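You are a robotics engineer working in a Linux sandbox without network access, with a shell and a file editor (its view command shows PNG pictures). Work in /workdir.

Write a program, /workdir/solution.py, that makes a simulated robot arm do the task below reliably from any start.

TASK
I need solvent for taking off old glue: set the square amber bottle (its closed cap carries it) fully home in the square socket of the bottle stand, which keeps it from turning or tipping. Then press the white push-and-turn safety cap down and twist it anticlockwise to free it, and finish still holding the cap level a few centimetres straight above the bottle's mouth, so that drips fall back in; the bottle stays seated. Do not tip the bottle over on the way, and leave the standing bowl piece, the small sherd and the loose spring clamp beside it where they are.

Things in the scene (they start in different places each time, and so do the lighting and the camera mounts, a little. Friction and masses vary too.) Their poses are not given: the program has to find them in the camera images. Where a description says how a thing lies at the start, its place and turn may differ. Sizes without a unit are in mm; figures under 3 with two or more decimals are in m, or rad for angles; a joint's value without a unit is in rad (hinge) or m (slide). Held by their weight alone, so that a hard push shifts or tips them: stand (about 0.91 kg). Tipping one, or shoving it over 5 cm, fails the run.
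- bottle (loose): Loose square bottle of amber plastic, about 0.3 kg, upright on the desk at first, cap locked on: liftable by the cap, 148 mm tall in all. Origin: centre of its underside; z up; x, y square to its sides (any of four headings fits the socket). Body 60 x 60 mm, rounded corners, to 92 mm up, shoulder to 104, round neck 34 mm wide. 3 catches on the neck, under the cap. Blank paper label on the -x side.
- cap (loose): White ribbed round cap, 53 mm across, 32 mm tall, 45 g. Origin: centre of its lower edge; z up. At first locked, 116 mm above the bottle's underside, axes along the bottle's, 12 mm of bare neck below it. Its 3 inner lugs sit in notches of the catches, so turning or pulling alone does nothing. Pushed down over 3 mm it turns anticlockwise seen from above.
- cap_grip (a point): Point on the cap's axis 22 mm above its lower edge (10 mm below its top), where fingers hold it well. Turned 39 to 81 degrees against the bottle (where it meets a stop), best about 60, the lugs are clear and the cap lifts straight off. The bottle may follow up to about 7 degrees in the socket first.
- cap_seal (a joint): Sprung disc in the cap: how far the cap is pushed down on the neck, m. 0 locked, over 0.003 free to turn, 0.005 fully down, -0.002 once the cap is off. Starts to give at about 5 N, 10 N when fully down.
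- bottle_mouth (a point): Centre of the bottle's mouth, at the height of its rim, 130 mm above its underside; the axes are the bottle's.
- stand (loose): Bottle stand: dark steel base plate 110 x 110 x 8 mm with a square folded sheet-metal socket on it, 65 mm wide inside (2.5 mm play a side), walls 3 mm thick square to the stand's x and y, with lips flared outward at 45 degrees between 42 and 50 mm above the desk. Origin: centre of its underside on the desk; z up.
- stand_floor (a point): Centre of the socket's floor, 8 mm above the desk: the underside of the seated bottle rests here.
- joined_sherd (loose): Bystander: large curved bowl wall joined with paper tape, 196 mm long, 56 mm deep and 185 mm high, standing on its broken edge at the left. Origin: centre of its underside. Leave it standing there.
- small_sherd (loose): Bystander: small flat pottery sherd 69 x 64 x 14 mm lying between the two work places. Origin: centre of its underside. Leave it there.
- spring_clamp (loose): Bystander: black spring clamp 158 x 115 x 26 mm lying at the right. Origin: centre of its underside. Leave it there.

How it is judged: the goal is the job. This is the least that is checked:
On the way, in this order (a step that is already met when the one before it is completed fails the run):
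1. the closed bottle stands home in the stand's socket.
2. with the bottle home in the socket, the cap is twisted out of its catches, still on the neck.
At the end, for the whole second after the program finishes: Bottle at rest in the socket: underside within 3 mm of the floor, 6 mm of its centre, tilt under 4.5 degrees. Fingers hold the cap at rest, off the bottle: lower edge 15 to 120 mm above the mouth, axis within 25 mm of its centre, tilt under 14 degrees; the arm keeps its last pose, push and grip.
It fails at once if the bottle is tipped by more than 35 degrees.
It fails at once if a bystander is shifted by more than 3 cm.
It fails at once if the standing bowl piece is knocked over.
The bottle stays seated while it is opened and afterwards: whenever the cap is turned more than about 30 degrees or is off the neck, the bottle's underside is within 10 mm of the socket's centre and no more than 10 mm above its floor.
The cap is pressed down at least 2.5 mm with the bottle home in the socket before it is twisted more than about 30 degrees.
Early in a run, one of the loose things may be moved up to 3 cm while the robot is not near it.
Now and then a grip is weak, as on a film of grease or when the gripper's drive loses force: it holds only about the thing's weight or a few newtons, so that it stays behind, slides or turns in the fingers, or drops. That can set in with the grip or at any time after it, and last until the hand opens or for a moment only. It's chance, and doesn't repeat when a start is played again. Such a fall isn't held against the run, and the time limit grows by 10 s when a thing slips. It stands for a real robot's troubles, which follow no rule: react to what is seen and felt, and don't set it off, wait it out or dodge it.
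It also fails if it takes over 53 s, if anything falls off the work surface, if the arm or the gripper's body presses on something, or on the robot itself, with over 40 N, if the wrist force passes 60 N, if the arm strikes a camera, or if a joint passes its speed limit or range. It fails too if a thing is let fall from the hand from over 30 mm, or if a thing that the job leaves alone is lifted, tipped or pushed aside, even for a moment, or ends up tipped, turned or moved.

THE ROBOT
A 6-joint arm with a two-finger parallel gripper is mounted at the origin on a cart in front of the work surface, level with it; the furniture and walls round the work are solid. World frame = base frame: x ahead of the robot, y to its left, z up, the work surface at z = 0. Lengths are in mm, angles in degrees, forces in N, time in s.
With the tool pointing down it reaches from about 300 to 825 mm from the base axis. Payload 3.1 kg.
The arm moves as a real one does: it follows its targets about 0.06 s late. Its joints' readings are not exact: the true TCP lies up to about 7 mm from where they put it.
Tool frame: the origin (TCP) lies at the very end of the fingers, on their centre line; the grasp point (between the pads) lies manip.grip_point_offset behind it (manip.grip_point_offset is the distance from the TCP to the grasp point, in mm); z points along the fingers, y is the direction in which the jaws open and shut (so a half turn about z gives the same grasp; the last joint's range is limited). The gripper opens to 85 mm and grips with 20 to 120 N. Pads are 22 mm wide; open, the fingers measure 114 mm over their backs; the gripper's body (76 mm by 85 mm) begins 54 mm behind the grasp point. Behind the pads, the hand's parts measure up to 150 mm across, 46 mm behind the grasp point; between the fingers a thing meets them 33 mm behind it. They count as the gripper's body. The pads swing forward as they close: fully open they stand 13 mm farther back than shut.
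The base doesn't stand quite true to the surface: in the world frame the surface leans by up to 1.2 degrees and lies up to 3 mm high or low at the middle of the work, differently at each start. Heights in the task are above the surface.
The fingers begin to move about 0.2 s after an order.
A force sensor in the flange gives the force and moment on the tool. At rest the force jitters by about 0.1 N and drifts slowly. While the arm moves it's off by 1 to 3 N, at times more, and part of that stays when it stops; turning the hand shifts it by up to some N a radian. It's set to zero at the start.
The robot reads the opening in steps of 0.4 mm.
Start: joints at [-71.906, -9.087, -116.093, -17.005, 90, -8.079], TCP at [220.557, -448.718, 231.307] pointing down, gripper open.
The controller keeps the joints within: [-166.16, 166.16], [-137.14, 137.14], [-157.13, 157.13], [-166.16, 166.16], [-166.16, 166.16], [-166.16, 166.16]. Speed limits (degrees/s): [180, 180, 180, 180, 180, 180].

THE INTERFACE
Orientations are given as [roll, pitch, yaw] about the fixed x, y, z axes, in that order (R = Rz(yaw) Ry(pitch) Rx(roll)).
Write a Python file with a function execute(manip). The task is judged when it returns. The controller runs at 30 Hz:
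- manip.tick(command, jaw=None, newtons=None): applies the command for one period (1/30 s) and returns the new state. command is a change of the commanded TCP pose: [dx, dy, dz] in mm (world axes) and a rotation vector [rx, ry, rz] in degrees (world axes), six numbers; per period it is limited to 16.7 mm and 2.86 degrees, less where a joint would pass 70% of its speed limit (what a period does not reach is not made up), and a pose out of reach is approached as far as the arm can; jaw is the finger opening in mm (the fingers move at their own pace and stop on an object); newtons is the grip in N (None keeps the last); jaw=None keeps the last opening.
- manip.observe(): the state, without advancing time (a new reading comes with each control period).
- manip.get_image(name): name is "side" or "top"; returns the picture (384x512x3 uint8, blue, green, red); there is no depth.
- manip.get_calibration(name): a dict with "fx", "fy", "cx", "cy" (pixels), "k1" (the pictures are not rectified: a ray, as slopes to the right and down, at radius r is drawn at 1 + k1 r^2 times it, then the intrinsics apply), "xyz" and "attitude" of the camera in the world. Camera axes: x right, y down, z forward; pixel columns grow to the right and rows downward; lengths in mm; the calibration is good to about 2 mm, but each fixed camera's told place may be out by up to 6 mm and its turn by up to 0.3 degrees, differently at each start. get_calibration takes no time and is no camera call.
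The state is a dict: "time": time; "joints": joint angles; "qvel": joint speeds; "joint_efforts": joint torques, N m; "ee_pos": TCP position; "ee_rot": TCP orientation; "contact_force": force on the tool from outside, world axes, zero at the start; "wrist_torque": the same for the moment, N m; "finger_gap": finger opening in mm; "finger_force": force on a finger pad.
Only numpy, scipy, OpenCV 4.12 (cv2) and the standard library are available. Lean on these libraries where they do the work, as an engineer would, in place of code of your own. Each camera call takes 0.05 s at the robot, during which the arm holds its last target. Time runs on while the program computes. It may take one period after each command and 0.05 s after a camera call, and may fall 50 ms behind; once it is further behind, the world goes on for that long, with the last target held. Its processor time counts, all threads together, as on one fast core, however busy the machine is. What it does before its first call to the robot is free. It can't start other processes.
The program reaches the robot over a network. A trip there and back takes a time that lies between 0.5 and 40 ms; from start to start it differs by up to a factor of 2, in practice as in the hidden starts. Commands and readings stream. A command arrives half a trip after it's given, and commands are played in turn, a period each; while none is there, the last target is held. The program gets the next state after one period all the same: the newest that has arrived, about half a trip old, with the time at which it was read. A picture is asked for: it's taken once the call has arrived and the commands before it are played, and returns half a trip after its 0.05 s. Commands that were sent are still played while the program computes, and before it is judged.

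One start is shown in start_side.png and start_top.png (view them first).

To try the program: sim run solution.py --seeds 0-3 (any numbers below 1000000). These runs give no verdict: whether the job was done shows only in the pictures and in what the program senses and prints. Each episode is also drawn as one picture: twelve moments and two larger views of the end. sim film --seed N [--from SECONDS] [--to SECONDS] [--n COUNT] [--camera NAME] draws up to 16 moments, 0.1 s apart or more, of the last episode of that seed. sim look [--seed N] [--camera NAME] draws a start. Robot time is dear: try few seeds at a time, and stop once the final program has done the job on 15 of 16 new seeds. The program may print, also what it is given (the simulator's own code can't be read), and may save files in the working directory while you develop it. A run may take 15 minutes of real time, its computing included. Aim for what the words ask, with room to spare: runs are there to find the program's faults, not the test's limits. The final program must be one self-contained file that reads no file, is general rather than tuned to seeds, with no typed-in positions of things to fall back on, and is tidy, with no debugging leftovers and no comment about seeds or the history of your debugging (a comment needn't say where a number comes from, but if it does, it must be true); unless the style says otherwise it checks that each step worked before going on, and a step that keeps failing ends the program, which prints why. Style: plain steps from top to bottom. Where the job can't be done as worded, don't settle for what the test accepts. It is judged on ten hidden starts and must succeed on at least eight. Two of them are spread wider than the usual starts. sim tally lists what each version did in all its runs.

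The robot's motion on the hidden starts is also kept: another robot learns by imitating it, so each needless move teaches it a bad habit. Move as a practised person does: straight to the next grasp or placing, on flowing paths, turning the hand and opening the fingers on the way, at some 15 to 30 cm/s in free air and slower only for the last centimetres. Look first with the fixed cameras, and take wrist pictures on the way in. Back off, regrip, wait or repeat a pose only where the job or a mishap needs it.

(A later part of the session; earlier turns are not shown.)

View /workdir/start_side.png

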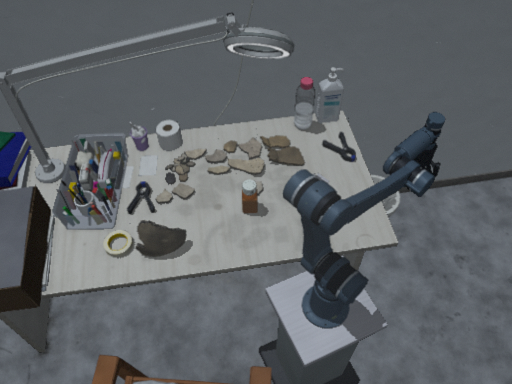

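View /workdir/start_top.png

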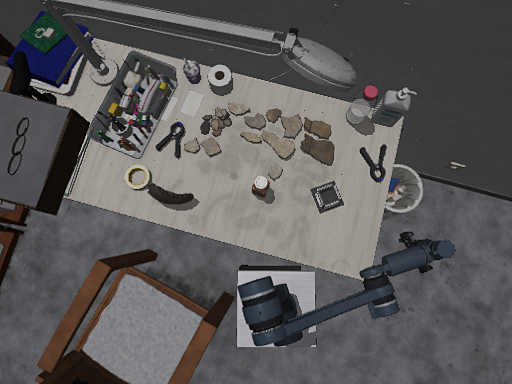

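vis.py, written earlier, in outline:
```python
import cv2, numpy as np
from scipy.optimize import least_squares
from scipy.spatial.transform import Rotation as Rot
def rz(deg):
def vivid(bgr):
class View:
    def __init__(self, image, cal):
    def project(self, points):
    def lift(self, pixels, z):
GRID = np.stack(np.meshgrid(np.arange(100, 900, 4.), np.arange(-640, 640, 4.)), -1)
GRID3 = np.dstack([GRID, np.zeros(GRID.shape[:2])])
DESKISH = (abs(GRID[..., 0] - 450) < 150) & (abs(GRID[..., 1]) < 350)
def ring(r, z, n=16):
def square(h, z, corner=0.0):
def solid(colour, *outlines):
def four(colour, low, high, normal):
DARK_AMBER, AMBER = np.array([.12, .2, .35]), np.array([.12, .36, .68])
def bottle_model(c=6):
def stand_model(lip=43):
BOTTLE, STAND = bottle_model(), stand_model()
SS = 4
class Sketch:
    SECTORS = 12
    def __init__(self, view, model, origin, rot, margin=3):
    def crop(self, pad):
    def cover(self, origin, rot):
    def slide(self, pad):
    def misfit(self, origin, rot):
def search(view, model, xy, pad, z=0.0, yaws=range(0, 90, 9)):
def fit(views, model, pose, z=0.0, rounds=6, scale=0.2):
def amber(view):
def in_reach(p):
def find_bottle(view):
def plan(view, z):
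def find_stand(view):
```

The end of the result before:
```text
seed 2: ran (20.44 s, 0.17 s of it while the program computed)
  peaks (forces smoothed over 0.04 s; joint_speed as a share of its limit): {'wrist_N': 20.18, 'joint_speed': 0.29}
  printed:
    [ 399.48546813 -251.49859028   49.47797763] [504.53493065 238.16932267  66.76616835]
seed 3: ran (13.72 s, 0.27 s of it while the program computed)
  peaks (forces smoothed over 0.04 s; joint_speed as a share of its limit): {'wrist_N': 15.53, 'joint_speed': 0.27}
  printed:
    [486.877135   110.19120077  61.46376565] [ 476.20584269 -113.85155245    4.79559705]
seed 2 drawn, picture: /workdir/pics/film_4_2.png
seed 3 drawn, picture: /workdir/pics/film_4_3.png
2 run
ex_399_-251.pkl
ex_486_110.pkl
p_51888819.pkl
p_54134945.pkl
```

View /workdir/pics/film_4_2.png

```bash
cd /workdir; python3 -c "import matplotlib; print(matplotlib.__version__)"; cat > show.py <<'E'
import sys,pickle
from vis import *
np.set_printoptions(precision=1,suppress=True,linewidth=200)
rows=[]
for f in sys.argv[1:]:
    L,P=pickle.load(open(f,'rb'))
    for cam in ('top','side'):
        r=[]
        for tag,n,im,c,s in P:
            if n!=cam or tag in('start','eased'): continue
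            v=View(im,c); q=v.project(s['ee_pos']); c0=np.round(q).astype(int)-[28,45]
            t=cv2.resize(np.clip(im[c0[1]:c0[1]+90,c0[0]:c0[0]+56]*1.4,0,255).astype(np.uint8),None,fx=4,fy=4,interpolation=cv2.INTER_CUBIC)
            cv2.drawMarker(t,((q-c0+.5)*4).astype(int).tolist(),(0,255,0),0,8); cv2.putText(t,tag,(3,15),0,.6,(0,255,255)); r.append(t)
        r+=[r[0]*0]*(9-len(r)); rows.append(np.hstack(r))
cv2.imwrite('v.png',np.vstack(rows))
E
python3 show.py data/ex_*; cat > lg.py <<'E'
import sys,pickle,numpy as np
np.set_printoptions(precision=1,suppress=True,linewidth=200)
L,P=pickle.load(open(sys.argv[1],'rb'))
k=int(sys.argv[2]); t0,t1=(float(sys.argv[3]),float(sys.argv[4])) if len(sys.argv)>3 else (0,99)
for tag,c,r,s in L[::k]:
    if t0<=s['time']<=t1: print('%5.2f %-7s'%(s['time'],tag),c,'%.1f'%r[2],'e',s['ee_pos']-c,(s['ee_rot']-r+180)%360-180,'F',s['contact_force'],'T',np.round(s['wrist_torque']*1000).astype(int),'%.1f %.1f'%(s['finger_gap'],s['finger_force']))
E
python3 lg.py data/ex_399* 3
```

View /workdir/v.png

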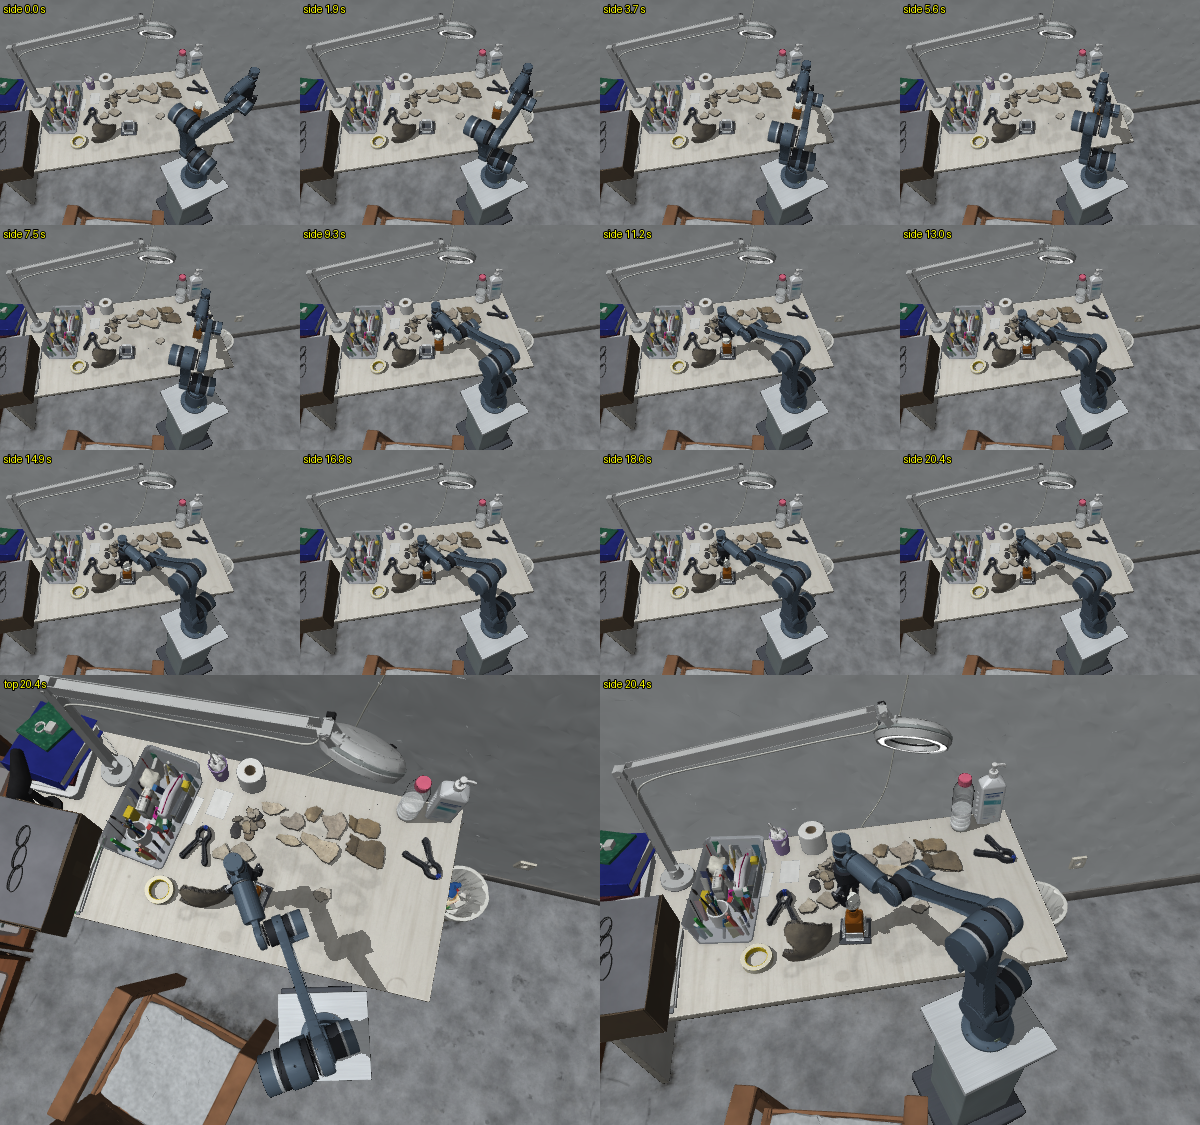

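```text
 0.31 start   [ 221.9 -446.1  229.5] -63.7 e [-0.  -0.1  0.1] [-0. -0. -0.] F [-0.  -0.2 -0.3] T [-1  4  4] 85.6 0.0
 0.41 start   [ 222.7 -445.2  229.5] -63.6 e [-0.9 -1.   0.5] [-0.  -0.  -0.1] F [-0.1 -0.1 -0.4] T [ -3   7 -21] 85.6 0.0
 0.51 start   [ 224.5 -443.2  229.3] -63.5 e [-2.  -2.8  1.7] [-0.  -0.2 -0.1] F [-0.3 -0.6 -0.4] T [ 27  16 -12] 85.6 0.0
 0.61 start   [ 227.2 -440.2  229.1] -63.3 e [-2.2 -5.3  4.5] [-0.1 -0.6 -0.2] F [ 0.  -0.5 -0.6] T [-21  25   8] 85.6 0.0
 0.71 start   [ 230.8 -436.3  228.8] -63.0 e [-2.7 -5.9  4.7] [-0.2 -0.6 -0.3] F [0.6 0.1 0.7] T [6 9 2] 85.6 0.0
 0.81 start   [ 235.3 -431.3  228.4] -62.6 e [-3.3 -5.8  3.5] [-0.2 -0.5 -0.3] F [-0.1 -0.6  1. ] T [10 -9  5] 85.6 0.0
 0.91 start   [ 240.7 -425.5  228. ] -62.2 e [-3.8 -5.9  2.9] [-0.2 -0.5 -0.4] F [ 0.7 -1.2 -0.5] T [ 6  5 20] 85.6 0.0
 1.01 start   [ 246.8 -418.8  227.5] -61.7 e [-4.2 -6.1  2.6] [-0.2 -0.5 -0.4] F [-0.2 -0.6  0.7] T [ 5 10 -7] 85.6 0.0
 1.11 start   [ 253.6 -411.4  226.9] -61.2 e [-4.5 -6.4  2.4] [-0.2 -0.4 -0.4] F [-0.7 -1.   1. ] T [26  2 27] 85.6 0.0
 1.21 start   [ 261.  -403.2  226.3] -60.7 e [-4.8 -6.6  2.3] [-0.2 -0.4 -0.4] F [-1.2 -0.5  0.3] T [  0   7 -20] 85.6 0.0
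 1.31 start   [ 269.  -394.5  225.7] -60.0 e [-5.1 -6.9  2.3] [-0.2 -0.4 -0.5] F [-0.5 -1.2 -0.2] T [-9  2 -9] 85.6 0.0
 1.41 start   [ 277.4 -385.3  225. ] -59.4 e [-5.3 -7.1  2.2] [-0.2 -0.4 -0.5] F [ 0.4 -1.5 -1.3] T [12  1 14] 85.6 0.0
 1.51 start   [ 286.2 -375.6  224.3] -58.7 e [-5.5 -7.3  2.2] [-0.2 -0.4 -0.5] F [ 0.1 -0.7 -1.1] T [ 12 -12   2] 85.6 0.0
 1.61 start   [ 295.2 -365.7  223.5] -58.0 e [-5.6 -7.4  2.2] [-0.2 -0.4 -0.5] F [ 0.8 -0.4 -0.1] T [14  6  9] 85.6 0.0
 1.71 start   [ 304.5 -355.6  222.8] -57.3 e [-5.7 -7.5  2.2] [-0.2 -0.4 -0.5] F [ 0.2 -0.3 -1.3] T [ 21 -23   5] 85.6 0.0
 1.81 start   [ 313.8 -345.4  222. ] -56.6 e [-5.7 -7.5  2.2] [-0.2 -0.4 -0.5] F [ 0.4 -0.3 -1.3] T [  3 -11   9] 85.6 0.0
 1.91 start   [ 323.  -335.3  221.3] -55.9 e [-5.7 -7.5  2.2] [-0.2 -0.4 -0.5] F [-0.8 -0.5  1.6] T [ 4 19  2] 85.6 0.0
 2.01 start   [ 332.1 -325.3  220.5] -55.2 e [-5.6 -7.4  2.2] [-0.2 -0.4 -0.5] F [-1.3  0.5 -0.8] T [12  9 -1] 85.6 0.0
 2.11 start   [ 341.  -315.5  219.8] -54.5 e [-5.5 -7.3  2.1] [-0.2 -0.4 -0.5] F [ 0.  -0.8 -1.3] T [ 10 -12 -14] 85.6 0.0
 2.21 start   [ 349.6 -306.1  219.1] -53.8 e [-5.3 -7.   2.2] [-0.2 -0.4 -0.5] F [-0.2  1.3 -0.4] T [24 -4 -8] 85.6 0.0
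 2.31 start   [ 357.7 -297.2  218.4] -53.2 e [-5.1 -6.8  2.7] [-0.2 -0.5 -0.4] F [0.3 0.4 0.2] T [ 11 -13   0] 85.6 0.0
 2.41 start   [ 365.3 -288.9  217.8] -52.6 e [-4.7 -6.4  3.7] [-0.2 -0.6 -0.4] F [-0.1  0.7  0.2] T [18 18 -2] 85.6 0.0
 2.51 start   [ 372.4 -281.2  217.2] -52.1 e [-4.  -5.5  3.9] [-0.2 -0.7 -0.3] F [ 0.5  0.3 -0.2] T [ 45 -10  -3] 85.6 0.0
 2.61 start   [ 378.7 -274.3  216.7] -51.6 e [-4.  -5.   2.8] [-0.1 -0.5 -0.3] F [0.1 0.3 0. ] T [ 35 -15  18] 85.6 0.0
 2.71 start   [ 384.3 -268.1  216.2] -51.2 e [-4.2 -4.6  1.6] [-0.2 -0.4 -0.3] F [0.2 0.3 0.1] T [ 10  -1 -12] 85.6 0.0
 2.81 start   [ 389.1 -262.9  215.9] -50.8 e [-4.3 -4.   0.4] [-0.2 -0.3 -0.3] F [-0.3 -0.1 -0.6] T [ 30 -15  -6] 85.6 0.0
 2.91 start   [ 393.  -258.6  215.5] -50.5 e [-4.3 -3.3 -0.7] [-0.2 -0.2 -0.3] F [-0.5  0.6 -1.2] T [13 -9  2] 85.6 0.0
 3.01 start   [ 396.  -255.3  215.3] -50.3 e [-3.9 -2.9 -0.7] [-0.2 -0.2 -0.3] F [-0.2 -0.3 -0.4] T [14 -6  2] 85.6 0.0
 3.11 start   [ 398.1 -253.   215.1] -50.1 e [-2.9 -3.   0.4] [-0.2 -0.3 -0.2] F [ 0.5 -0.1  0.1] T [38 11 10] 85.6 0.0
 3.21 start   [ 399.3 -251.7  215. ] -50.0 e [-2.1 -2.7  0.9] [-0.2 -0.3 -0.2] F [ 0.3 -0.5  0. ] T [37 -2 -2] 85.6 0.0
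 3.31 start   [ 399.5 -251.5  215. ] -50.0 e [-1.5 -2.4  1.2] [-0.2 -0.4 -0.2] F [ 0.6 -0.6  0.4] T [20 11 19] 85.6 0.0
 3.41 start   [ 399.5 -251.5  215. ] -50.0 e [-1.4 -2.5  1.5] [-0.2 -0.4 -0.2] F [ 0.8 -0.   0.4] T [-2 20 22] 85.6 0.0
 3.62 high    [ 399.5 -251.5  211.7] -50.0 e [-0.7 -3.1  5.3] [-0.2 -0.6 -0.2] F [ 0.4 -0.7  0.7] T [43 15 13] 85.6 0.0
 3.72 high    [ 399.5 -251.5  202.5] -50.0 e [ 1.3 -4.9 12.1] [-0.1 -1.1 -0.2] F [ 0.1 -0.8  2. ] T [  5 -18   0] 85.6 0.0
 3.82 high    [ 399.5 -251.5  190. ] -50.0 e [ 0.6 -4.2 11.7] [-0.2 -0.8 -0.2] F [-0.4  1.2  1.1] T [  7  -4 -11] 85.6 0.0
 3.92 high    [ 399.5 -251.5  177.5] -50.0 e [ 0.5 -4.2 11.1] [-0.2 -0.8 -0.2] F [0.3 0.9 1. ] T [ 3 18  0] 85.6 0.0
 4.02 high    [ 399.5 -251.5  168.3] -50.0 e [ 0.3 -4.   8.7] [-0.2 -0.7 -0.2] F [ 0.6  0.1 -1.2] T [29  4  5] 85.6 0.0
 4.12 high    [ 399.5 -251.5  165. ] -50.0 e [-0.  -3.7  4.8] [-0.2 -0.6 -0.2] F [ 0.1 -0.3  0.6] T [19 22  4] 85.6 0.0
 4.22 high    [ 399.5 -251.5  165. ] -50.0 e [-0.3 -3.5  3.3] [-0.2 -0.6 -0.2] F [-0.   0.1  0.7] T [ -2  13 -11] 85.6 0.0
 4.42 hover   [ 399.5 -251.5  164.2] -50.0 e [-0.8 -3.   3.1] [-0.2 -0.5 -0.2] F [1.1 0.2 1. ] T [12 50 -2] 85.6 0.0
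 4.52 hover   [ 399.5 -251.5  160.2] -50.0 e [-0.8 -3.1  5.1] [-0.2 -0.6 -0.2] F [-0.1  0.8  2.2] T [-2 23  1] 85.6 0.0
 4.62 hover   [ 399.5 -251.5  153.5] -50.0 e [-1.  -2.9  5.9] [-0.2 -0.5 -0.2] F [ 0.8 -0.2  1.4] T [13  6 -8] 85.6 0.0
 4.72 hover   [ 399.5 -251.5  145. ] -50.0 e [-1.2 -2.7  6.3] [-0.2 -0.5 -0.2] F [ 1.4 -0.2  1.4] T [  2  12 -11] 85.6 0.0
 4.82 hover   [ 399.5 -251.5  136. ] -50.0 e [-1.3 -2.6  6.1] [-0.2 -0.4 -0.2] F [1.4 1.3 0.3] T [  7  22 -18] 85.6 0.0
 4.92 hover   [ 399.5 -251.5  128. ] -50.0 e [-1.4 -2.5  5.4] [-0.2 -0.4 -0.2] F [ 0.2 -0.3 -0.4] T [ 11  13 -11] 85.6 0.0
 5.02 hover   [ 399.5 -251.5  122.1] -50.0 e [-1.4 -2.5  4.1] [-0.2 -0.4 -0.2] F [ 0.1  1.1 -1. ] T [ 11  11 -13] 85.6 0.0
 5.12 hover   [ 399.5 -251.5  119.2] -50.0 e [-1.5 -2.5  2.5] [-0.2 -0.4 -0.2] F [ 0.3 -0.3 -0.7] T [13 -4 -1] 85.6 0.0
 5.22 hover   [ 399.5 -251.5  119. ] -50.0 e [-1.4 -2.6  1.6] [-0.2 -0.4 -0.2] F [ 0.  -0.1  0.1] T [26 10  0] 85.6 0.0
 5.42 down    [ 399.5 -251.5  119. ] -50.0 e [-1.2 -2.6  1.7] [-0.2 -0.4 -0.2] F [-0.3  0.5  0.7] T [ 10   5 -16] 85.6 0.0
 5.52 down    [ 399.5 -251.5  119. ] -50.0 e [-1.2 -2.7  1.7] [-0.2 -0.4 -0.2] F [-0.3  0.3  0.9] T [-7  6  1] 85.6 0.0
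 5.62 down    [ 399.5 -251.5  119. ] -50.0 e [-1.2 -2.7  1.8] [-0.2 -0.4 -0.2] F [-0.2  0.2  0.8] T [-15  15 -11] 81.9 0.0
 5.72 down    [ 399.5 -251.5  119. ] -50.0 e [-1.2 -2.7  1.8] [-0.2 -0.4 -0.2] F [-0.   0.1  0.9] T [ 1 22  7] 68.6 0.0
 5.82 down    [ 399.5 -251.5  119. ] -50.0 e [-1.2 -2.7  1.8] [-0.2 -0.4 -0.2] F [-0.   0.1  0.8] T [-12  30 -13] 54.1 0.0
 5.92 down    [ 399.5 -251.5  119. ] -50.0 e [-1.  -2.8  2.1] [-0.2 -0.5 -0.2] F [ 0.7 -0.   4.8] T [ -37 -208  -13] 50.9 62.5
 6.02 down    [ 399.5 -251.5  119. ] -50.0 e [-1.  -2.9  2.2] [-0.2 -0.5 -0.2] F [-0.2  0.6  5.2] T [23 11 -2] 50.9 62.5
 6.12 down    [ 399.5 -251.5  119. ] -50.0 e [-0.9 -2.9  2.3] [-0.2 -0.5 -0.2] F [-0.4  0.9  5.3] T [79 73 -7] 50.9 62.5
 6.22 down    [ 399.5 -251.5  119. ] -50.0 e [-1.  -2.9  2.2] [-0.2 -0.5 -0.2] F [0.3 0.6 5.2] T [66 27 -7] 50.9 62.5
 6.32 down    [ 399.5 -251.5  119. ] -50.0 e [-1.  -2.9  2.2] [-0.2 -0.5 -0.2] F [0.8 0.1 4.9] T [ 12 -47   6] 50.9 62.5
 6.53 closed  [ 399.5 -251.5  119.2] -50.0 e [-1.  -2.9  2. ] [-0.2 -0.5 -0.2] F [0.5 0.1 4.8] T [ 45 -22  -8] 50.9 62.5
 6.62 closed  [ 399.5 -251.5  122.1] -50.0 e [-1.1 -2.8 -0.9] [-0.2 -0.5 -0.2] F [ 1.9 -1.2  4.9] T [-123 -261    1] 50.9 62.5
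 6.72 closed  [ 399.5 -251.5  128.1] -50.0 e [-3.7 -0.6 -6.6] [-0.3  0.1 -0.2] F [ 0.8  1.2 -3. ] T [ 4 14 -8] 50.9 62.6
 6.83 closed  [ 399.5 -251.5  136.8] -50.0 e [-4.8  0.5 -9.9] [-0.4  0.4 -0.2] F [ 0.7  1.3 -4.9] T [183 177  -1] 50.9 63.1
 6.92 closed  [ 399.5 -251.5  147.1] -50.0 e [-3.5 -0.7 -8.5] [-0.3  0.1 -0.2] F [ 1.  -0.4 -3.5] T [ -99 -130    4] 50.9 63.2
 7.03 closed  [ 399.5 -251.5  158.2] -50.0 e [-3.7 -0.5 -9. ] [-0.3  0.2 -0.2] F [ 0.4  1.  -5.2] T [38  3  9] 50.9 63.2
 7.12 closed  [ 399.5 -251.5  168.9] -50.0 e [-3.4 -0.7 -8.5] [-0.3  0.1 -0.2] F [ 1.3  0.8 -4.1] T [  2 -17 -20] 50.9 63.2
 7.22 closed  [ 399.5 -251.5  178.3] -50.0 e [-3.3 -0.8 -7.6] [-0.3  0.1 -0.2] F [ 0.   0.3 -4.7] T [ 11 -24  -8] 50.9 63.2
 7.33 closed  [ 399.5 -251.5  185.2] -50.0 e [-3.1 -1.  -5.9] [-0.3  0.1 -0.2] F [-0.8  0.8 -5. ] T [ 46  -5 -19] 50.9 63.2
 7.42 closed  [ 399.5 -251.5  189.2] -50.0 e [-2.3 -1.7 -2.6] [-0.3 -0.2 -0.2] F [ 0.2 -0.6 -4.5] T [ -5 -33  16] 50.9 63.2
 7.53 closed  [ 399.5 -251.5  190. ] -50.0 e [-1.8 -2.1  0.2] [-0.2 -0.3 -0.2] F [ 0.3  0.3 -4. ] T [ 10 -29   3] 50.9 63.2
 7.62 closed  [ 399.5 -251.5  190. ] -50.0 e [-1.8 -2.1  0.5] [-0.2 -0.3 -0.2] F [-0.4  0.2 -5. ] T [ 19 -23  -8] 50.9 63.2
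 7.83 lifted  [ 399.6 -251.2  190. ] -50.0 e [-1.6 -2.7  1.2] [-0.2 -0.4 -0.2] F [-0.3  0.2 -5.1] T [ 14 -17  -6] 50.9 63.2
 7.92 lifted  [ 400.6 -246.1  189.9] -49.8 e [-2.1 -6.8  2.3] [-0.2 -0.5 -0.4] F [-0.4 -0.5 -5.3] T [-6 36  6] 50.9 63.1
 8.03 lifted  [ 403.  -235.2  189.7] -49.4 e [ -2.8 -14.5   6.1] [-0.2 -0.9 -0.9] F [-0.  -2.1 -2.9] T [-103 -103    9] 50.9 63.2
 8.12 lifted  [ 406.5 -218.7  189.3] -48.8 e [ -3.6 -16.3   5.4] [-0.5 -0.9 -0.8] F [ 0.5  0.1 -2.7] T [  7 -15  -8] 50.9 63.3
 8.22 lifted  [ 411.2 -196.9  188.9] -48.1 e [ -4.  -18.    4.8] [-0.5 -0.8 -0.8] F [-0.6 -1.7 -4.5] T [-76  -2  18] 50.9 63.3
 8.32 lifted  [ 416.9 -170.5  188.3] -47.1 e [ -4.3 -20.5   5.2] [-0.5 -0.9 -0.9] F [ 0.1 -0.5 -4.4] T [-13  11  -6] 50.9 63.2
 8.43 lifted  [ 423.4 -140.   187.7] -46.1 e [ -4.3 -22.3   5.2] [-0.5 -0.9 -1. ] F [ 1.6 -1.7 -4.5] T [-41  28  19] 50.9 63.3
 8.53 lifted  [ 430.6 -106.2  187. ] -44.9 e [ -4.3 -23.7   5.4] [-0.4 -0.9 -1. ] F [ 1.  -1.2 -4.4] T [-19  25 -10] 50.9 63.3
 8.62 lifted  [438.4 -70.  186.3] -43.6 e [ -4.3 -24.7   5.4] [-0.4 -0.9 -1. ] F [ 0.4 -0.4 -5.8] T [-10  -6 -10] 50.9 63.3
 8.72 lifted  [446.5 -32.3 185.5] -42.3 e [ -5.6 -24.6   5.4] [-0.4 -0.8 -1. ] F [ 4.3 -0.3 -4.4] T [ -32 -164   -2] 50.9 63.4
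 8.82 lifted  [454.8   6.1 184.7] -40.9 e [ -9.  -23.6   0.8] [-0.6 -0.2 -1. ] F [-1.7 -0.2 -5.5] T [ 64 235 -19] 50.9 63.2
 8.93 lifted  [462.9  44.2 184. ] -39.6 e [ -8.3 -22.    1.7] [-0.4 -0.3 -0.8] F [ 0.2  0.9 -4.8] T [-40 -78  -8] 50.9 63.3
 9.03 lifted  [470.8  81.1 183.2] -38.3 e [ -8.5 -19.5   1.7] [-0.4 -0.3 -0.6] F [-0.8 -1.  -5.5] T [ 33 -12   5] 50.9 63.3
 9.12 lifted  [478.3 115.8 182.5] -37.0 e [ -8.6 -16.8   1.7] [-0.3 -0.2 -0.4] F [ 0.8 -2.  -5. ] T [ -5 135  20] 50.9 63.3
 9.22 lifted  [485.1 147.4 181.9] -35.9 e [ -8.6 -15.4   1.7] [-0.3 -0.1 -0.4] F [ 1.7  0.7 -7.3] T [ 21 -31  -5] 50.9 63.3
 9.32 lifted  [491.  175.3 181.3] -34.9 e [ -8.4 -13.4   1.6] [-0.3 -0.1 -0.3] F [ 1.4  1.5 -4.3] T [ 78 -27  -3] 50.9 63.3
 9.43 lifted  [496.1 198.7 180.8] -34.1 e [ -8.1 -11.2   1.6] [-0.3 -0.1 -0.2] F [ 0.9  2.1 -3.4] T [121  -7  -7] 50.9 63.3
 9.53 lifted  [500.  217.  180.4] -33.5 e [-7.7 -8.6  1.5] [-0.3 -0.1 -0.1] F [-0.   0.1 -5.9] T [113 -40   0] 50.9 63.3
 9.62 lifted  [502.7 229.8 180.2] -33.0 e [-6.6 -5.8  1.6] [-0.3 -0.2 -0. ] F [-0.2  1.6 -3.6] T [140  -1 -19] 50.9 63.3
 9.72 lifted  [504.2 236.8 180. ] -32.8 e [-4.5 -3.8  1.9] [-0.3 -0.3 -0. ] F [ 1.4  1.  -4.3] T [ 88 -67 -13] 50.9 63.3
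 9.82 lifted  [504.5 238.2 180. ] -32.7 e [-3.  -1.8  1.7] [-0.3 -0.3 -0. ] F [ 0.   1.6 -4.8] T [ 93 -35 -23] 50.9 63.3
 9.93 lifted  [504.5 238.2 180. ] -32.7 e [-2.4 -2.   1.6] [-0.3 -0.4 -0.1] F [-0.2  0.5 -5.3] T [-27 -44  -3] 50.9 63.3
10.13 over    [504.5 238.2 179.2] -32.7 e [-1.9 -1.7  2.5] [-0.2 -0.4 -0.1] F [-0.1  0.4 -5.2] T [-21  31  -8] 50.9 63.3
10.23 over    [504.5 238.2 176.8] -32.7 e [-0.7 -1.4  4.5] [-0.1 -0.5 -0.1] F [-0.2  0.1 -4.8] T [-13   2 -12] 50.9 63.3
10.33 over    [504.5 238.2 174.4] -32.7 e [ 0.7 -0.9  6.4] [ 0.1 -0.7 -0.1] F [ 0.5  0.9 -4.9] T [14  4 10] 50.9 63.3
10.43 over    [504.5 238.2 172. ] -32.7 e [ 0.6 -0.9  6.2] [ 0.1 -0.7 -0.1] F [ 0.4  0.5 -4. ] T [-11 -27   1] 50.9 63.4
10.53 over    [504.5 238.2 170.1] -32.7 e [ 0.2 -0.8  5.3] [ 0.1 -0.6 -0. ] F [ 0.6  2.6 -1.9] T [ 471 -178   -5] 50.9 63.6
10.63 over    [504.5 238.3 169.4] -32.7 e [-0.1 -1.4  4.3] [ 0.  -0.6 -0.1] F [ 1.5  2.4 -1.6] T [ 462 -310  -12] 50.9 63.7
10.73 over    [504.7 238.4 168.6] -32.7 e [-0.2 -1.9  4.1] [ 0.  -0.6 -0.1] F [ 2.3  2.8 -0.2] T [ 424 -425   -8] 50.9 63.7
10.83 over    [504.9 238.5 167.9] -32.7 e [-0.4 -2.2  3.7] [-0.  -0.6 -0.1] F [ 2.5  1.7 -0.8] T [ 416 -539   -4] 50.9 63.6
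10.93 over    [505.1 238.5 167.1] -32.7 e [-1.2 -2.6  2.3] [-0.2 -0.4 -0.2] F [ 2.5  2.  -4. ] T [ 437 -629  -19] 50.9 63.4
11.03 over    [505.3 238.5 164.7] -32.7 e [-1.6 -2.7  2.3] [-0.3 -0.4 -0.2] F [ 2.   1.4 -3.4] T [ 361 -452  -24] 50.9 63.4
11.13 over    [505.4 238.6 162.3] -32.7 e [-1.8 -2.7  2.1] [-0.3 -0.3 -0.2] F [ 1.5  2.5 -3.7] T [ 341 -342  -20] 50.9 63.4
11.23 over    [505.4 238.6 159.9] -32.7 e [-1.6 -2.8  2.3] [-0.3 -0.4 -0.2] F [ 0.9  2.2 -3.4] T [ 331 -292   -7] 50.9 63.4
11.33 over    [505.5 238.7 157.5] -32.7 e [-1.5 -2.7  2.6] [-0.2 -0.4 -0.2] F [ 0.7  1.7 -3.7] T [ 354 -280   -3] 50.9 63.4
11.43 over    [505.5 238.7 155.1] -32.7 e [-1.3 -2.8  2.7] [-0.2 -0.4 -0.2] F [ 0.9  2.5 -3.4] T [ 384 -258   -1] 50.9 63.4
11.53 over    [505.5 238.8 152.7] -32.7 e [-1.3 -2.8  2.8] [-0.2 -0.4 -0.2] F [ 1.3  2.1 -4.2] T [ 398 -247    4] 50.9 63.4
11.63 over    [505.5 238.8 150.3] -32.7 e [-1.2 -2.8  2.9] [-0.2 -0.4 -0.2] F [ 1.   3.  -4.5] T [ 409 -251  -11] 50.9 63.4
11.73 over    [505.6 238.9 147.9] -32.7 e [-1.2 -2.9  2.9] [-0.2 -0.4 -0.2] F [ 1.6  2.6 -3.8] T [ 427 -252    5] 50.9 63.4
11.83 over    [505.7 239.  146.1] -32.7 e [-1.2 -3.   2.4] [-0.2 -0.4 -0.2] F [ 1.9  2.2 -3.3] T [ 426 -234    4] 50.9 63.4
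11.93 over    [505.8 239.  143.7] -32.7 e [-1.1 -2.9  3.1] [-0.2 -0.4 -0.2] F [ 1.5  2.6 -2.7] T [ 415 -225   -6] 50.9 63.4
12.03 over    [505.9 239.1 141.8] -32.7 e [-1.2 -3.   2.8] [-0.2 -0.4 -0.2] F [ 1.9  2.2 -3.5] T [ 434 -213    5] 50.9 63.4
12.13 over    [506.  239.2 139.4] -32.7 e [-1.1 -3.   3. ] [-0.2 -0.4 -0.2] F [ 1.5  3.  -4.9] T [ 464 -215  -15] 50.9 63.4
12.23 over    [506.1 239.3 137. ] -32.7 e [-1.1 -3.1  2.9] [-0.2 -0.4 -0.2] F [ 2.1  2.4 -3.7] T [ 466 -206    2] 50.9 63.4
12.33 over    [506.2 239.4 134.6] -32.7 e [-1.1 -3.1  2.9] [-0.2 -0.4 -0.2] F [ 1.9  2.6 -3.8] T [ 481 -202    6] 50.9 63.4
12.43 over    [506.2 239.5 132.8] -32.7 e [-0.4 -2.9  3.5] [-0.1 -0.5 -0.2] F [0.2 2.6 1.3] T [421   0  17] 50.9 63.9
12.53 over    [506.2 239.6 132. ] -32.7 e [ 0.1 -2.9  4. ] [-0.  -0.6 -0.2] F [-0.1  2.   3.9] T [222 128   6] 50.9 64.2
12.63 over    [506.2 239.6 131.3] -32.7 e [ 0.3 -2.9  4.3] [ 0.  -0.6 -0.2] F [-0.   1.7  5.7] T [237  30  -6] 50.9 64.3
12.73 over    [506.2 239.6 130.5] -32.7 e [ 0.3 -2.9  4.2] [ 0.  -0.6 -0.2] F [0.2 2.  6.6] T [253  75  -8] 50.9 64.4
12.83 over    [506.2 239.7 129.8] -32.7 e [ 0.4 -2.9  4.3] [ 0.  -0.6 -0.2] F [-0.9  2.3  7.5] T [237 158  -7] 50.9 64.4
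12.93 over    [506.2 239.7 129. ] -32.7 e [ 0.4 -2.9  4.4] [ 0.  -0.6 -0.2] F [-1.   1.6  7.8] T [219 212  -9] 50.9 64.5
13.03 over    [506.2 239.7 128.3] -32.7 e [ 0.6 -2.9  4.6] [ 0.  -0.7 -0.2] F [-0.9  1.8  7.9] T [132 255  -3] 50.9 64.6
13.13 over    [506.2 239.7 127.5] -32.7 e [ 0.6 -2.9  4.8] [ 0.1 -0.7 -0.2] F [-1.3  1.4  8.8] T [ 71 318 -14] 50.9 64.6
13.23 over    [506.2 239.7 126.8] -32.7 e [ 0.8 -2.9  4.9] [ 0.1 -0.7 -0.2] F [-1.7  1.3  9.3] T [ 22 354  12] 50.9 64.7
13.33 over    [506.1 239.7 126. ] -32.7 e [ 0.9 -2.9  5.1] [ 0.1 -0.7 -0.2] F [-1.7  1.1 10. ] T [  8 391   8] 50.9 64.7
13.43 over    [506.  239.7 125.3] -32.7 e [ 1.3 -2.9  5.7] [ 0.1 -0.8 -0.2] F [-2.9  0.4 12.3] T [-86 573   4] 50.9 65.0
13.53 over    [506.  239.7 125. ] -32.7 e [ 1.6 -2.9  5.9] [ 0.2 -0.8 -0.2] F [-3.1  0.5 13.8] T [-148  602  -18] 50.9 65.1
13.63 over    [506.  239.7 125. ] -32.7 e [ 1.6 -2.9  5.9] [ 0.2 -0.8 -0.2] F [-2.8  0.4 13.8] T [-133  619    7] 50.9 65.1
13.73 over    [506.  239.7 125. ] -32.7 e [ 1.6 -2.9  5.9] [ 0.2 -0.8 -0.2] F [-2.9  0.6 13.8] T [-154  606  -12] 50.9 65.1
13.93 pressed [505.8 239.7 125. ] -32.3 e [ 1.8 -2.9  5.9] [ 0.2 -0.8 -0.6] F [-2.8  0.3 13.5] T [-140  599   -7] 50.9 65.1
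14.03 pressed [505.6 239.7 125. ] -31.1 e [ 2.  -2.9  5.9] [ 0.2 -0.9 -1.2] F [-1.3  1.  13.5] T [  2 307 -47] 50.9 65.1
14.13 pressed [505.6 239.7 125. ] -29.2 e [ 2.1 -2.9  5.9] [ 0.2 -0.9 -1.6] F [ 0.8  2.6 13.5] T [ 80  80 -37] 50.9 65.0
14.23 pressed [505.7 239.8 125. ] -26.5 e [ 2.1 -2.9  5.9] [ 0.2 -0.9 -1.9] F [ 0.8  3.3 11.8] T [209 -26 -51] 50.9 65.0
14.33 pressed [505.7 240.  125. ] -23.2 e [ 2.1 -3.   5.9] [ 0.2 -0.9 -2.3] F [ 1.3  4.5 11.4] T [324 -71 -42] 50.9 65.0
14.43 pressed [505.8 240.2 125. ] -19.3 e [ 1.9 -2.9  5.9] [ 0.1 -0.9 -2.5] F [ 1.   3.3 10.4] T [ 356 -168  -58] 50.9 64.9
14.53 pressed [505.8 240.4 125. ] -15.0 e [ 1.8 -2.8  6. ] [ 0.1 -1.  -2.8] F [0.9 4.3 9. ] T [ 505 -296  -61] 50.9 64.8
14.63 pressed [505.9 240.8 125. ] -10.3 e [ 1.8 -2.9  6.1] [ 0.  -1.  -3.1] F [ 2.1  5.5 10.1] T [ 617 -373  -43] 50.9 64.7
14.73 pressed [506.1 241.2 125. ] -5.3 e [ 1.7 -2.9  6. ] [-0.  -1.  -3.2] F [ 2.4  6.1 10.6] T [ 739 -459  -44] 50.9 64.8
14.83 pressed [506.2 241.8 125. ] -0.2 e [ 1.7 -3.   6. ] [-0.1 -1.1 -3.3] F [ 1.   5.9 11.7] T [ 834 -393  -84] 50.9 65.0
14.93 pressed [506.3 242.3 125. ] 4.9 e [ 1.6 -3.   6. ] [-0.2 -1.1 -3.3] F [ 1.1  6.9 11.3] T [ 907 -391  -51] 50.9 65.0
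15.03 pressed [506.3 242.9 125. ] 9.8 e [ 1.6 -3.1  5.9] [-0.2 -1.1 -3.2] F [ 1.1  5.9 13. ] T [ 819 -452  -69] 50.9 65.1
15.13 pressed [506.4 243.5 125. ] 14.5 e [ 1.5 -3.2  5.9] [-0.3 -1.1 -3.1] F [ 1.   6.4 14.3] T [ 806 -400  -55] 50.9 65.1
15.23 pressed [506.4 244.  125. ] 18.9 e [ 1.4 -3.3  5.9] [-0.3 -1.1 -2.9] F [ 1.7  6.  15.2] T [ 750 -303  -37] 50.9 65.2
15.33 pressed [506.4 244.5 125. ] 22.8 e [ 1.3 -3.4  5.9] [-0.4 -1.1 -2.6] F [ 0.1  6.7 16.4] T [ 655 -230  -33] 50.9 65.4
15.43 pressed [506.4 245.1 125. ] 26.1 e [ 1.3 -3.6  5.8] [-0.5 -1.1 -2.4] F [ 0.1  5.  17.9] T [ 494 -138  -50] 50.9 65.5
15.53 pressed [506.4 245.5 125. ] 28.7 e [ 1.3 -3.7  5.8] [-0.5 -1.1 -2. ] F [-1.4  4.8 17.9] T [419 -58 -50] 50.9 65.6
15.63 pressed [506.4 245.8 125. ] 30.7 e [ 1.3 -3.9  5.8] [-0.6 -1.  -1.7] F [-1.5  4.3 18.9] T [328  25 -46] 50.9 65.7
15.73 pressed [506.4 246.1 125. ] 31.9 e [ 1.2 -4.   5.8] [-0.6 -1.  -1.3] F [-1.2  3.5 19.8] T [252  56 -47] 50.9 65.7
15.83 pressed [506.3 246.3 125. ] 32.3 e [ 1.3 -4.1  5.8] [-0.6 -1.  -0.9] F [-1.8  3.9 19.9] T [158  63 -43] 50.9 65.8
15.93 pressed [506.3 246.3 125. ] 32.3 e [ 1.3 -4.1  5.8] [-0.6 -1.  -0.8] F [-1.9  3.8 20.3] T [ 92  53 -40] 50.9 65.8
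16.03 pressed [506.3 246.3 125. ] 32.3 e [ 1.3 -4.1  5.8] [-0.6 -1.  -0.8] F [-1.9  3.7 20.4] T [119  51 -27] 50.9 65.8
16.23 twisted [506.3 246.3 125.3] 32.3 e [ 1.3 -4.1  5.6] [-0.6 -1.  -0.8] F [-1.9  3.7 20.4] T [ 86  46 -47] 50.9 65.8
16.33 twisted [506.3 246.3 126. ] 32.3 e [ 1.3 -4.1  4.9] [-0.6 -1.  -0.7] F [-3.4  3.3 19. ] T [-17 341 -15] 50.9 65.7
16.43 twisted [506.3 246.3 127.1] 32.3 e [ 1.4 -4.1  3.8] [-0.6 -1.  -0.7] F [-4.1  2.9 18. ] T [-90 498   2] 50.9 65.6
16.53 twisted [506.3 246.3 128.5] 32.3 e [ 1.3 -4.1  2.4] [-0.6 -0.9 -0.7] F [-1.2  3.7 16.6] T [103 -35  -4] 50.9 65.5
16.63 twisted [506.3 246.3 130.2] 32.3 e [ 0.9 -4.2  0.8] [-0.5 -0.7 -0.7] F [ 1.5  5.8 12.2] T [ 429 -623  -21] 50.9 65.0
16.73 twisted [506.3 246.3 132. ] 32.3 e [ 0.  -4.3 -0.9] [-0.5 -0.6 -0.7] F [2.1 5.9 8.7] T [ 634 -706   14] 50.9 64.7
16.83 twisted [506.3 246.3 133.9] 32.3 e [-0.4 -4.4 -1.7] [-0.5 -0.5 -0.7] F [2.1 6.  7.6] T [ 642 -704   -7] 50.9 64.5
16.93 twisted [506.3 246.3 135.5] 32.3 e [-0.7 -4.6 -2.2] [-0.4 -0.4 -0.7] F [1.5 5.5 7. ] T [ 624 -690    9] 50.9 64.4
17.03 twisted [506.3 246.3 137. ] 32.3 e [-1.  -4.7 -2.6] [-0.4 -0.3 -0.7] F [2.2 5.6 4.4] T [ 607 -662   15] 50.9 64.3
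17.13 twisted [506.3 246.3 138.1] 32.3 e [-1.3 -4.8 -2.9] [-0.4 -0.3 -0.7] F [1.5 5.8 4. ] T [ 568 -627   -5] 50.9 64.3
17.23 twisted [506.3 246.3 138.8] 32.3 e [-1.6 -4.7 -3. ] [-0.4 -0.2 -0.6] F [1.4 5.9 3.4] T [ 468 -601    3] 50.9 64.2
17.33 twisted [506.3 246.3 139. ] 32.3 e [-1.8 -4.2 -1.9] [-0.3 -0.2 -0.5] F [0.7 5.5 3.1] T [ 308 -542   -1] 50.9 64.1
17.43 twisted [506.3 246.3 139. ] 32.3 e [-1.8 -3.9 -0.9] [-0.3 -0.2 -0.4] F [0.8 4.1 1.6] T [ 184 -526  -10] 50.9 64.0
17.53 twisted [506.3 246.3 139. ] 32.3 e [-2.  -3.5 -0.5] [-0.2 -0.2 -0.3] F [1.2 4.4 0.1] T [ 197 -489    4] 50.9 63.9
17.74 eased   [506.3 246.3 139.7] 32.3 e [-2.3 -3.1 -0.6] [-0.2 -0.2 -0.2] F [ 0.2  3.6 -1.9] T [ 132 -289    7] 50.9 63.7
17.84 eased   [506.3 246.3 141.7] 32.3 e [-2.1 -3.  -0.8] [-0.2 -0.3 -0.2] F [-0.4  3.8 -1. ] T [  88 -204   12] 50.9 63.7
17.94 eased   [506.3 246.3 144.9] 32.3 e [-1.7 -2.8 -0.8] [-0.2 -0.3 -0.2] F [-0.6  3.3 -1.6] T [  76 -192  -11] 50.9 63.7
18.04 eased   [506.3 246.3 149. ] 32.3 e [-1.6 -2.8 -0.8] [-0.2 -0.4 -0.2] F [-1.4  2.4 -0.2] T [-22   2  -1] 50.9 63.7
18.14 eased   [506.3 246.3 153.9] 32.3 e [-1.6 -2.8 -1. ] [-0.2 -0.4 -0.2] F [-0.9  3.8 -0.8] T [-35   6   4] 50.9 63.7
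18.24 eased   [506.3 246.3 159. ] 32.3 e [-1.4 -2.7 -0.9] [-0.2 -0.4 -0.2] F [-0.3  4.2  0. ] T [-43  -4   7] 50.9 63.7
18.34 eased   [506.3 246.3 164.2] 32.3 e [-1.3 -2.7 -0.7] [-0.2 -0.4 -0.2] F [-0.5  3.3 -1. ] T [-37  -7  -9] 50.9 63.7
18.44 eased   [506.3 246.3 169. ] 32.3 e [-1.3 -2.7 -0.4] [-0.2 -0.4 -0.2] F [-1.8  3.8 -0. ] T [-30  -2 -14] 50.9 63.7
18.54 eased   [506.3 246.3 173.2] 32.3 e [-1.2 -2.7 -0.1] [-0.2 -0.4 -0.2] F [-1.4  3.8 -1.6] T [-20 -11   8] 50.9 63.7
18.64 eased   [506.3 246.3 176.4] 32.3 e [-1.2 -2.6  0.5] [-0.2 -0.4 -0.2] F [-1.2  3.2 -0.7] T [-69 -16   7] 50.9 63.7
18.74 eased   [506.3 246.3 178.4] 32.3 e [-1.3 -2.5  1. ] [-0.2 -0.5 -0.2] F [-1.   4.1 -0.8] T [-27   1  12] 50.9 63.7
18.84 eased   [506.3 246.3 179. ] 32.3 e [-1.3 -2.5  1.7] [-0.2 -0.5 -0.2] F [-1.   3.9 -0.7] T [-24  -4  13] 50.9 63.7
18.94 eased   [506.3 246.3 179. ] 32.3 e [-1.3 -2.5  1.7] [-0.2 -0.4 -0.2] F [-1.2  4.2 -0.8] T [-27   3   1] 50.9 63.7
19.04 eased   [506.3 246.3 179. ] 32.3 e [-1.3 -2.5  1.8] [-0.2 -0.4 -0.2] F [-1.4  3.9 -0.6] T [-36   6   9] 50.9 63.7
Traceback (most recent call last):
  File "<string>", line 1, in <module>
    import matplotlib; print(matplotlib.__version__)
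    ^^^^^^^^^^^^^^^^^
ModuleNotFoundError: No module named 'matplotlib'
```

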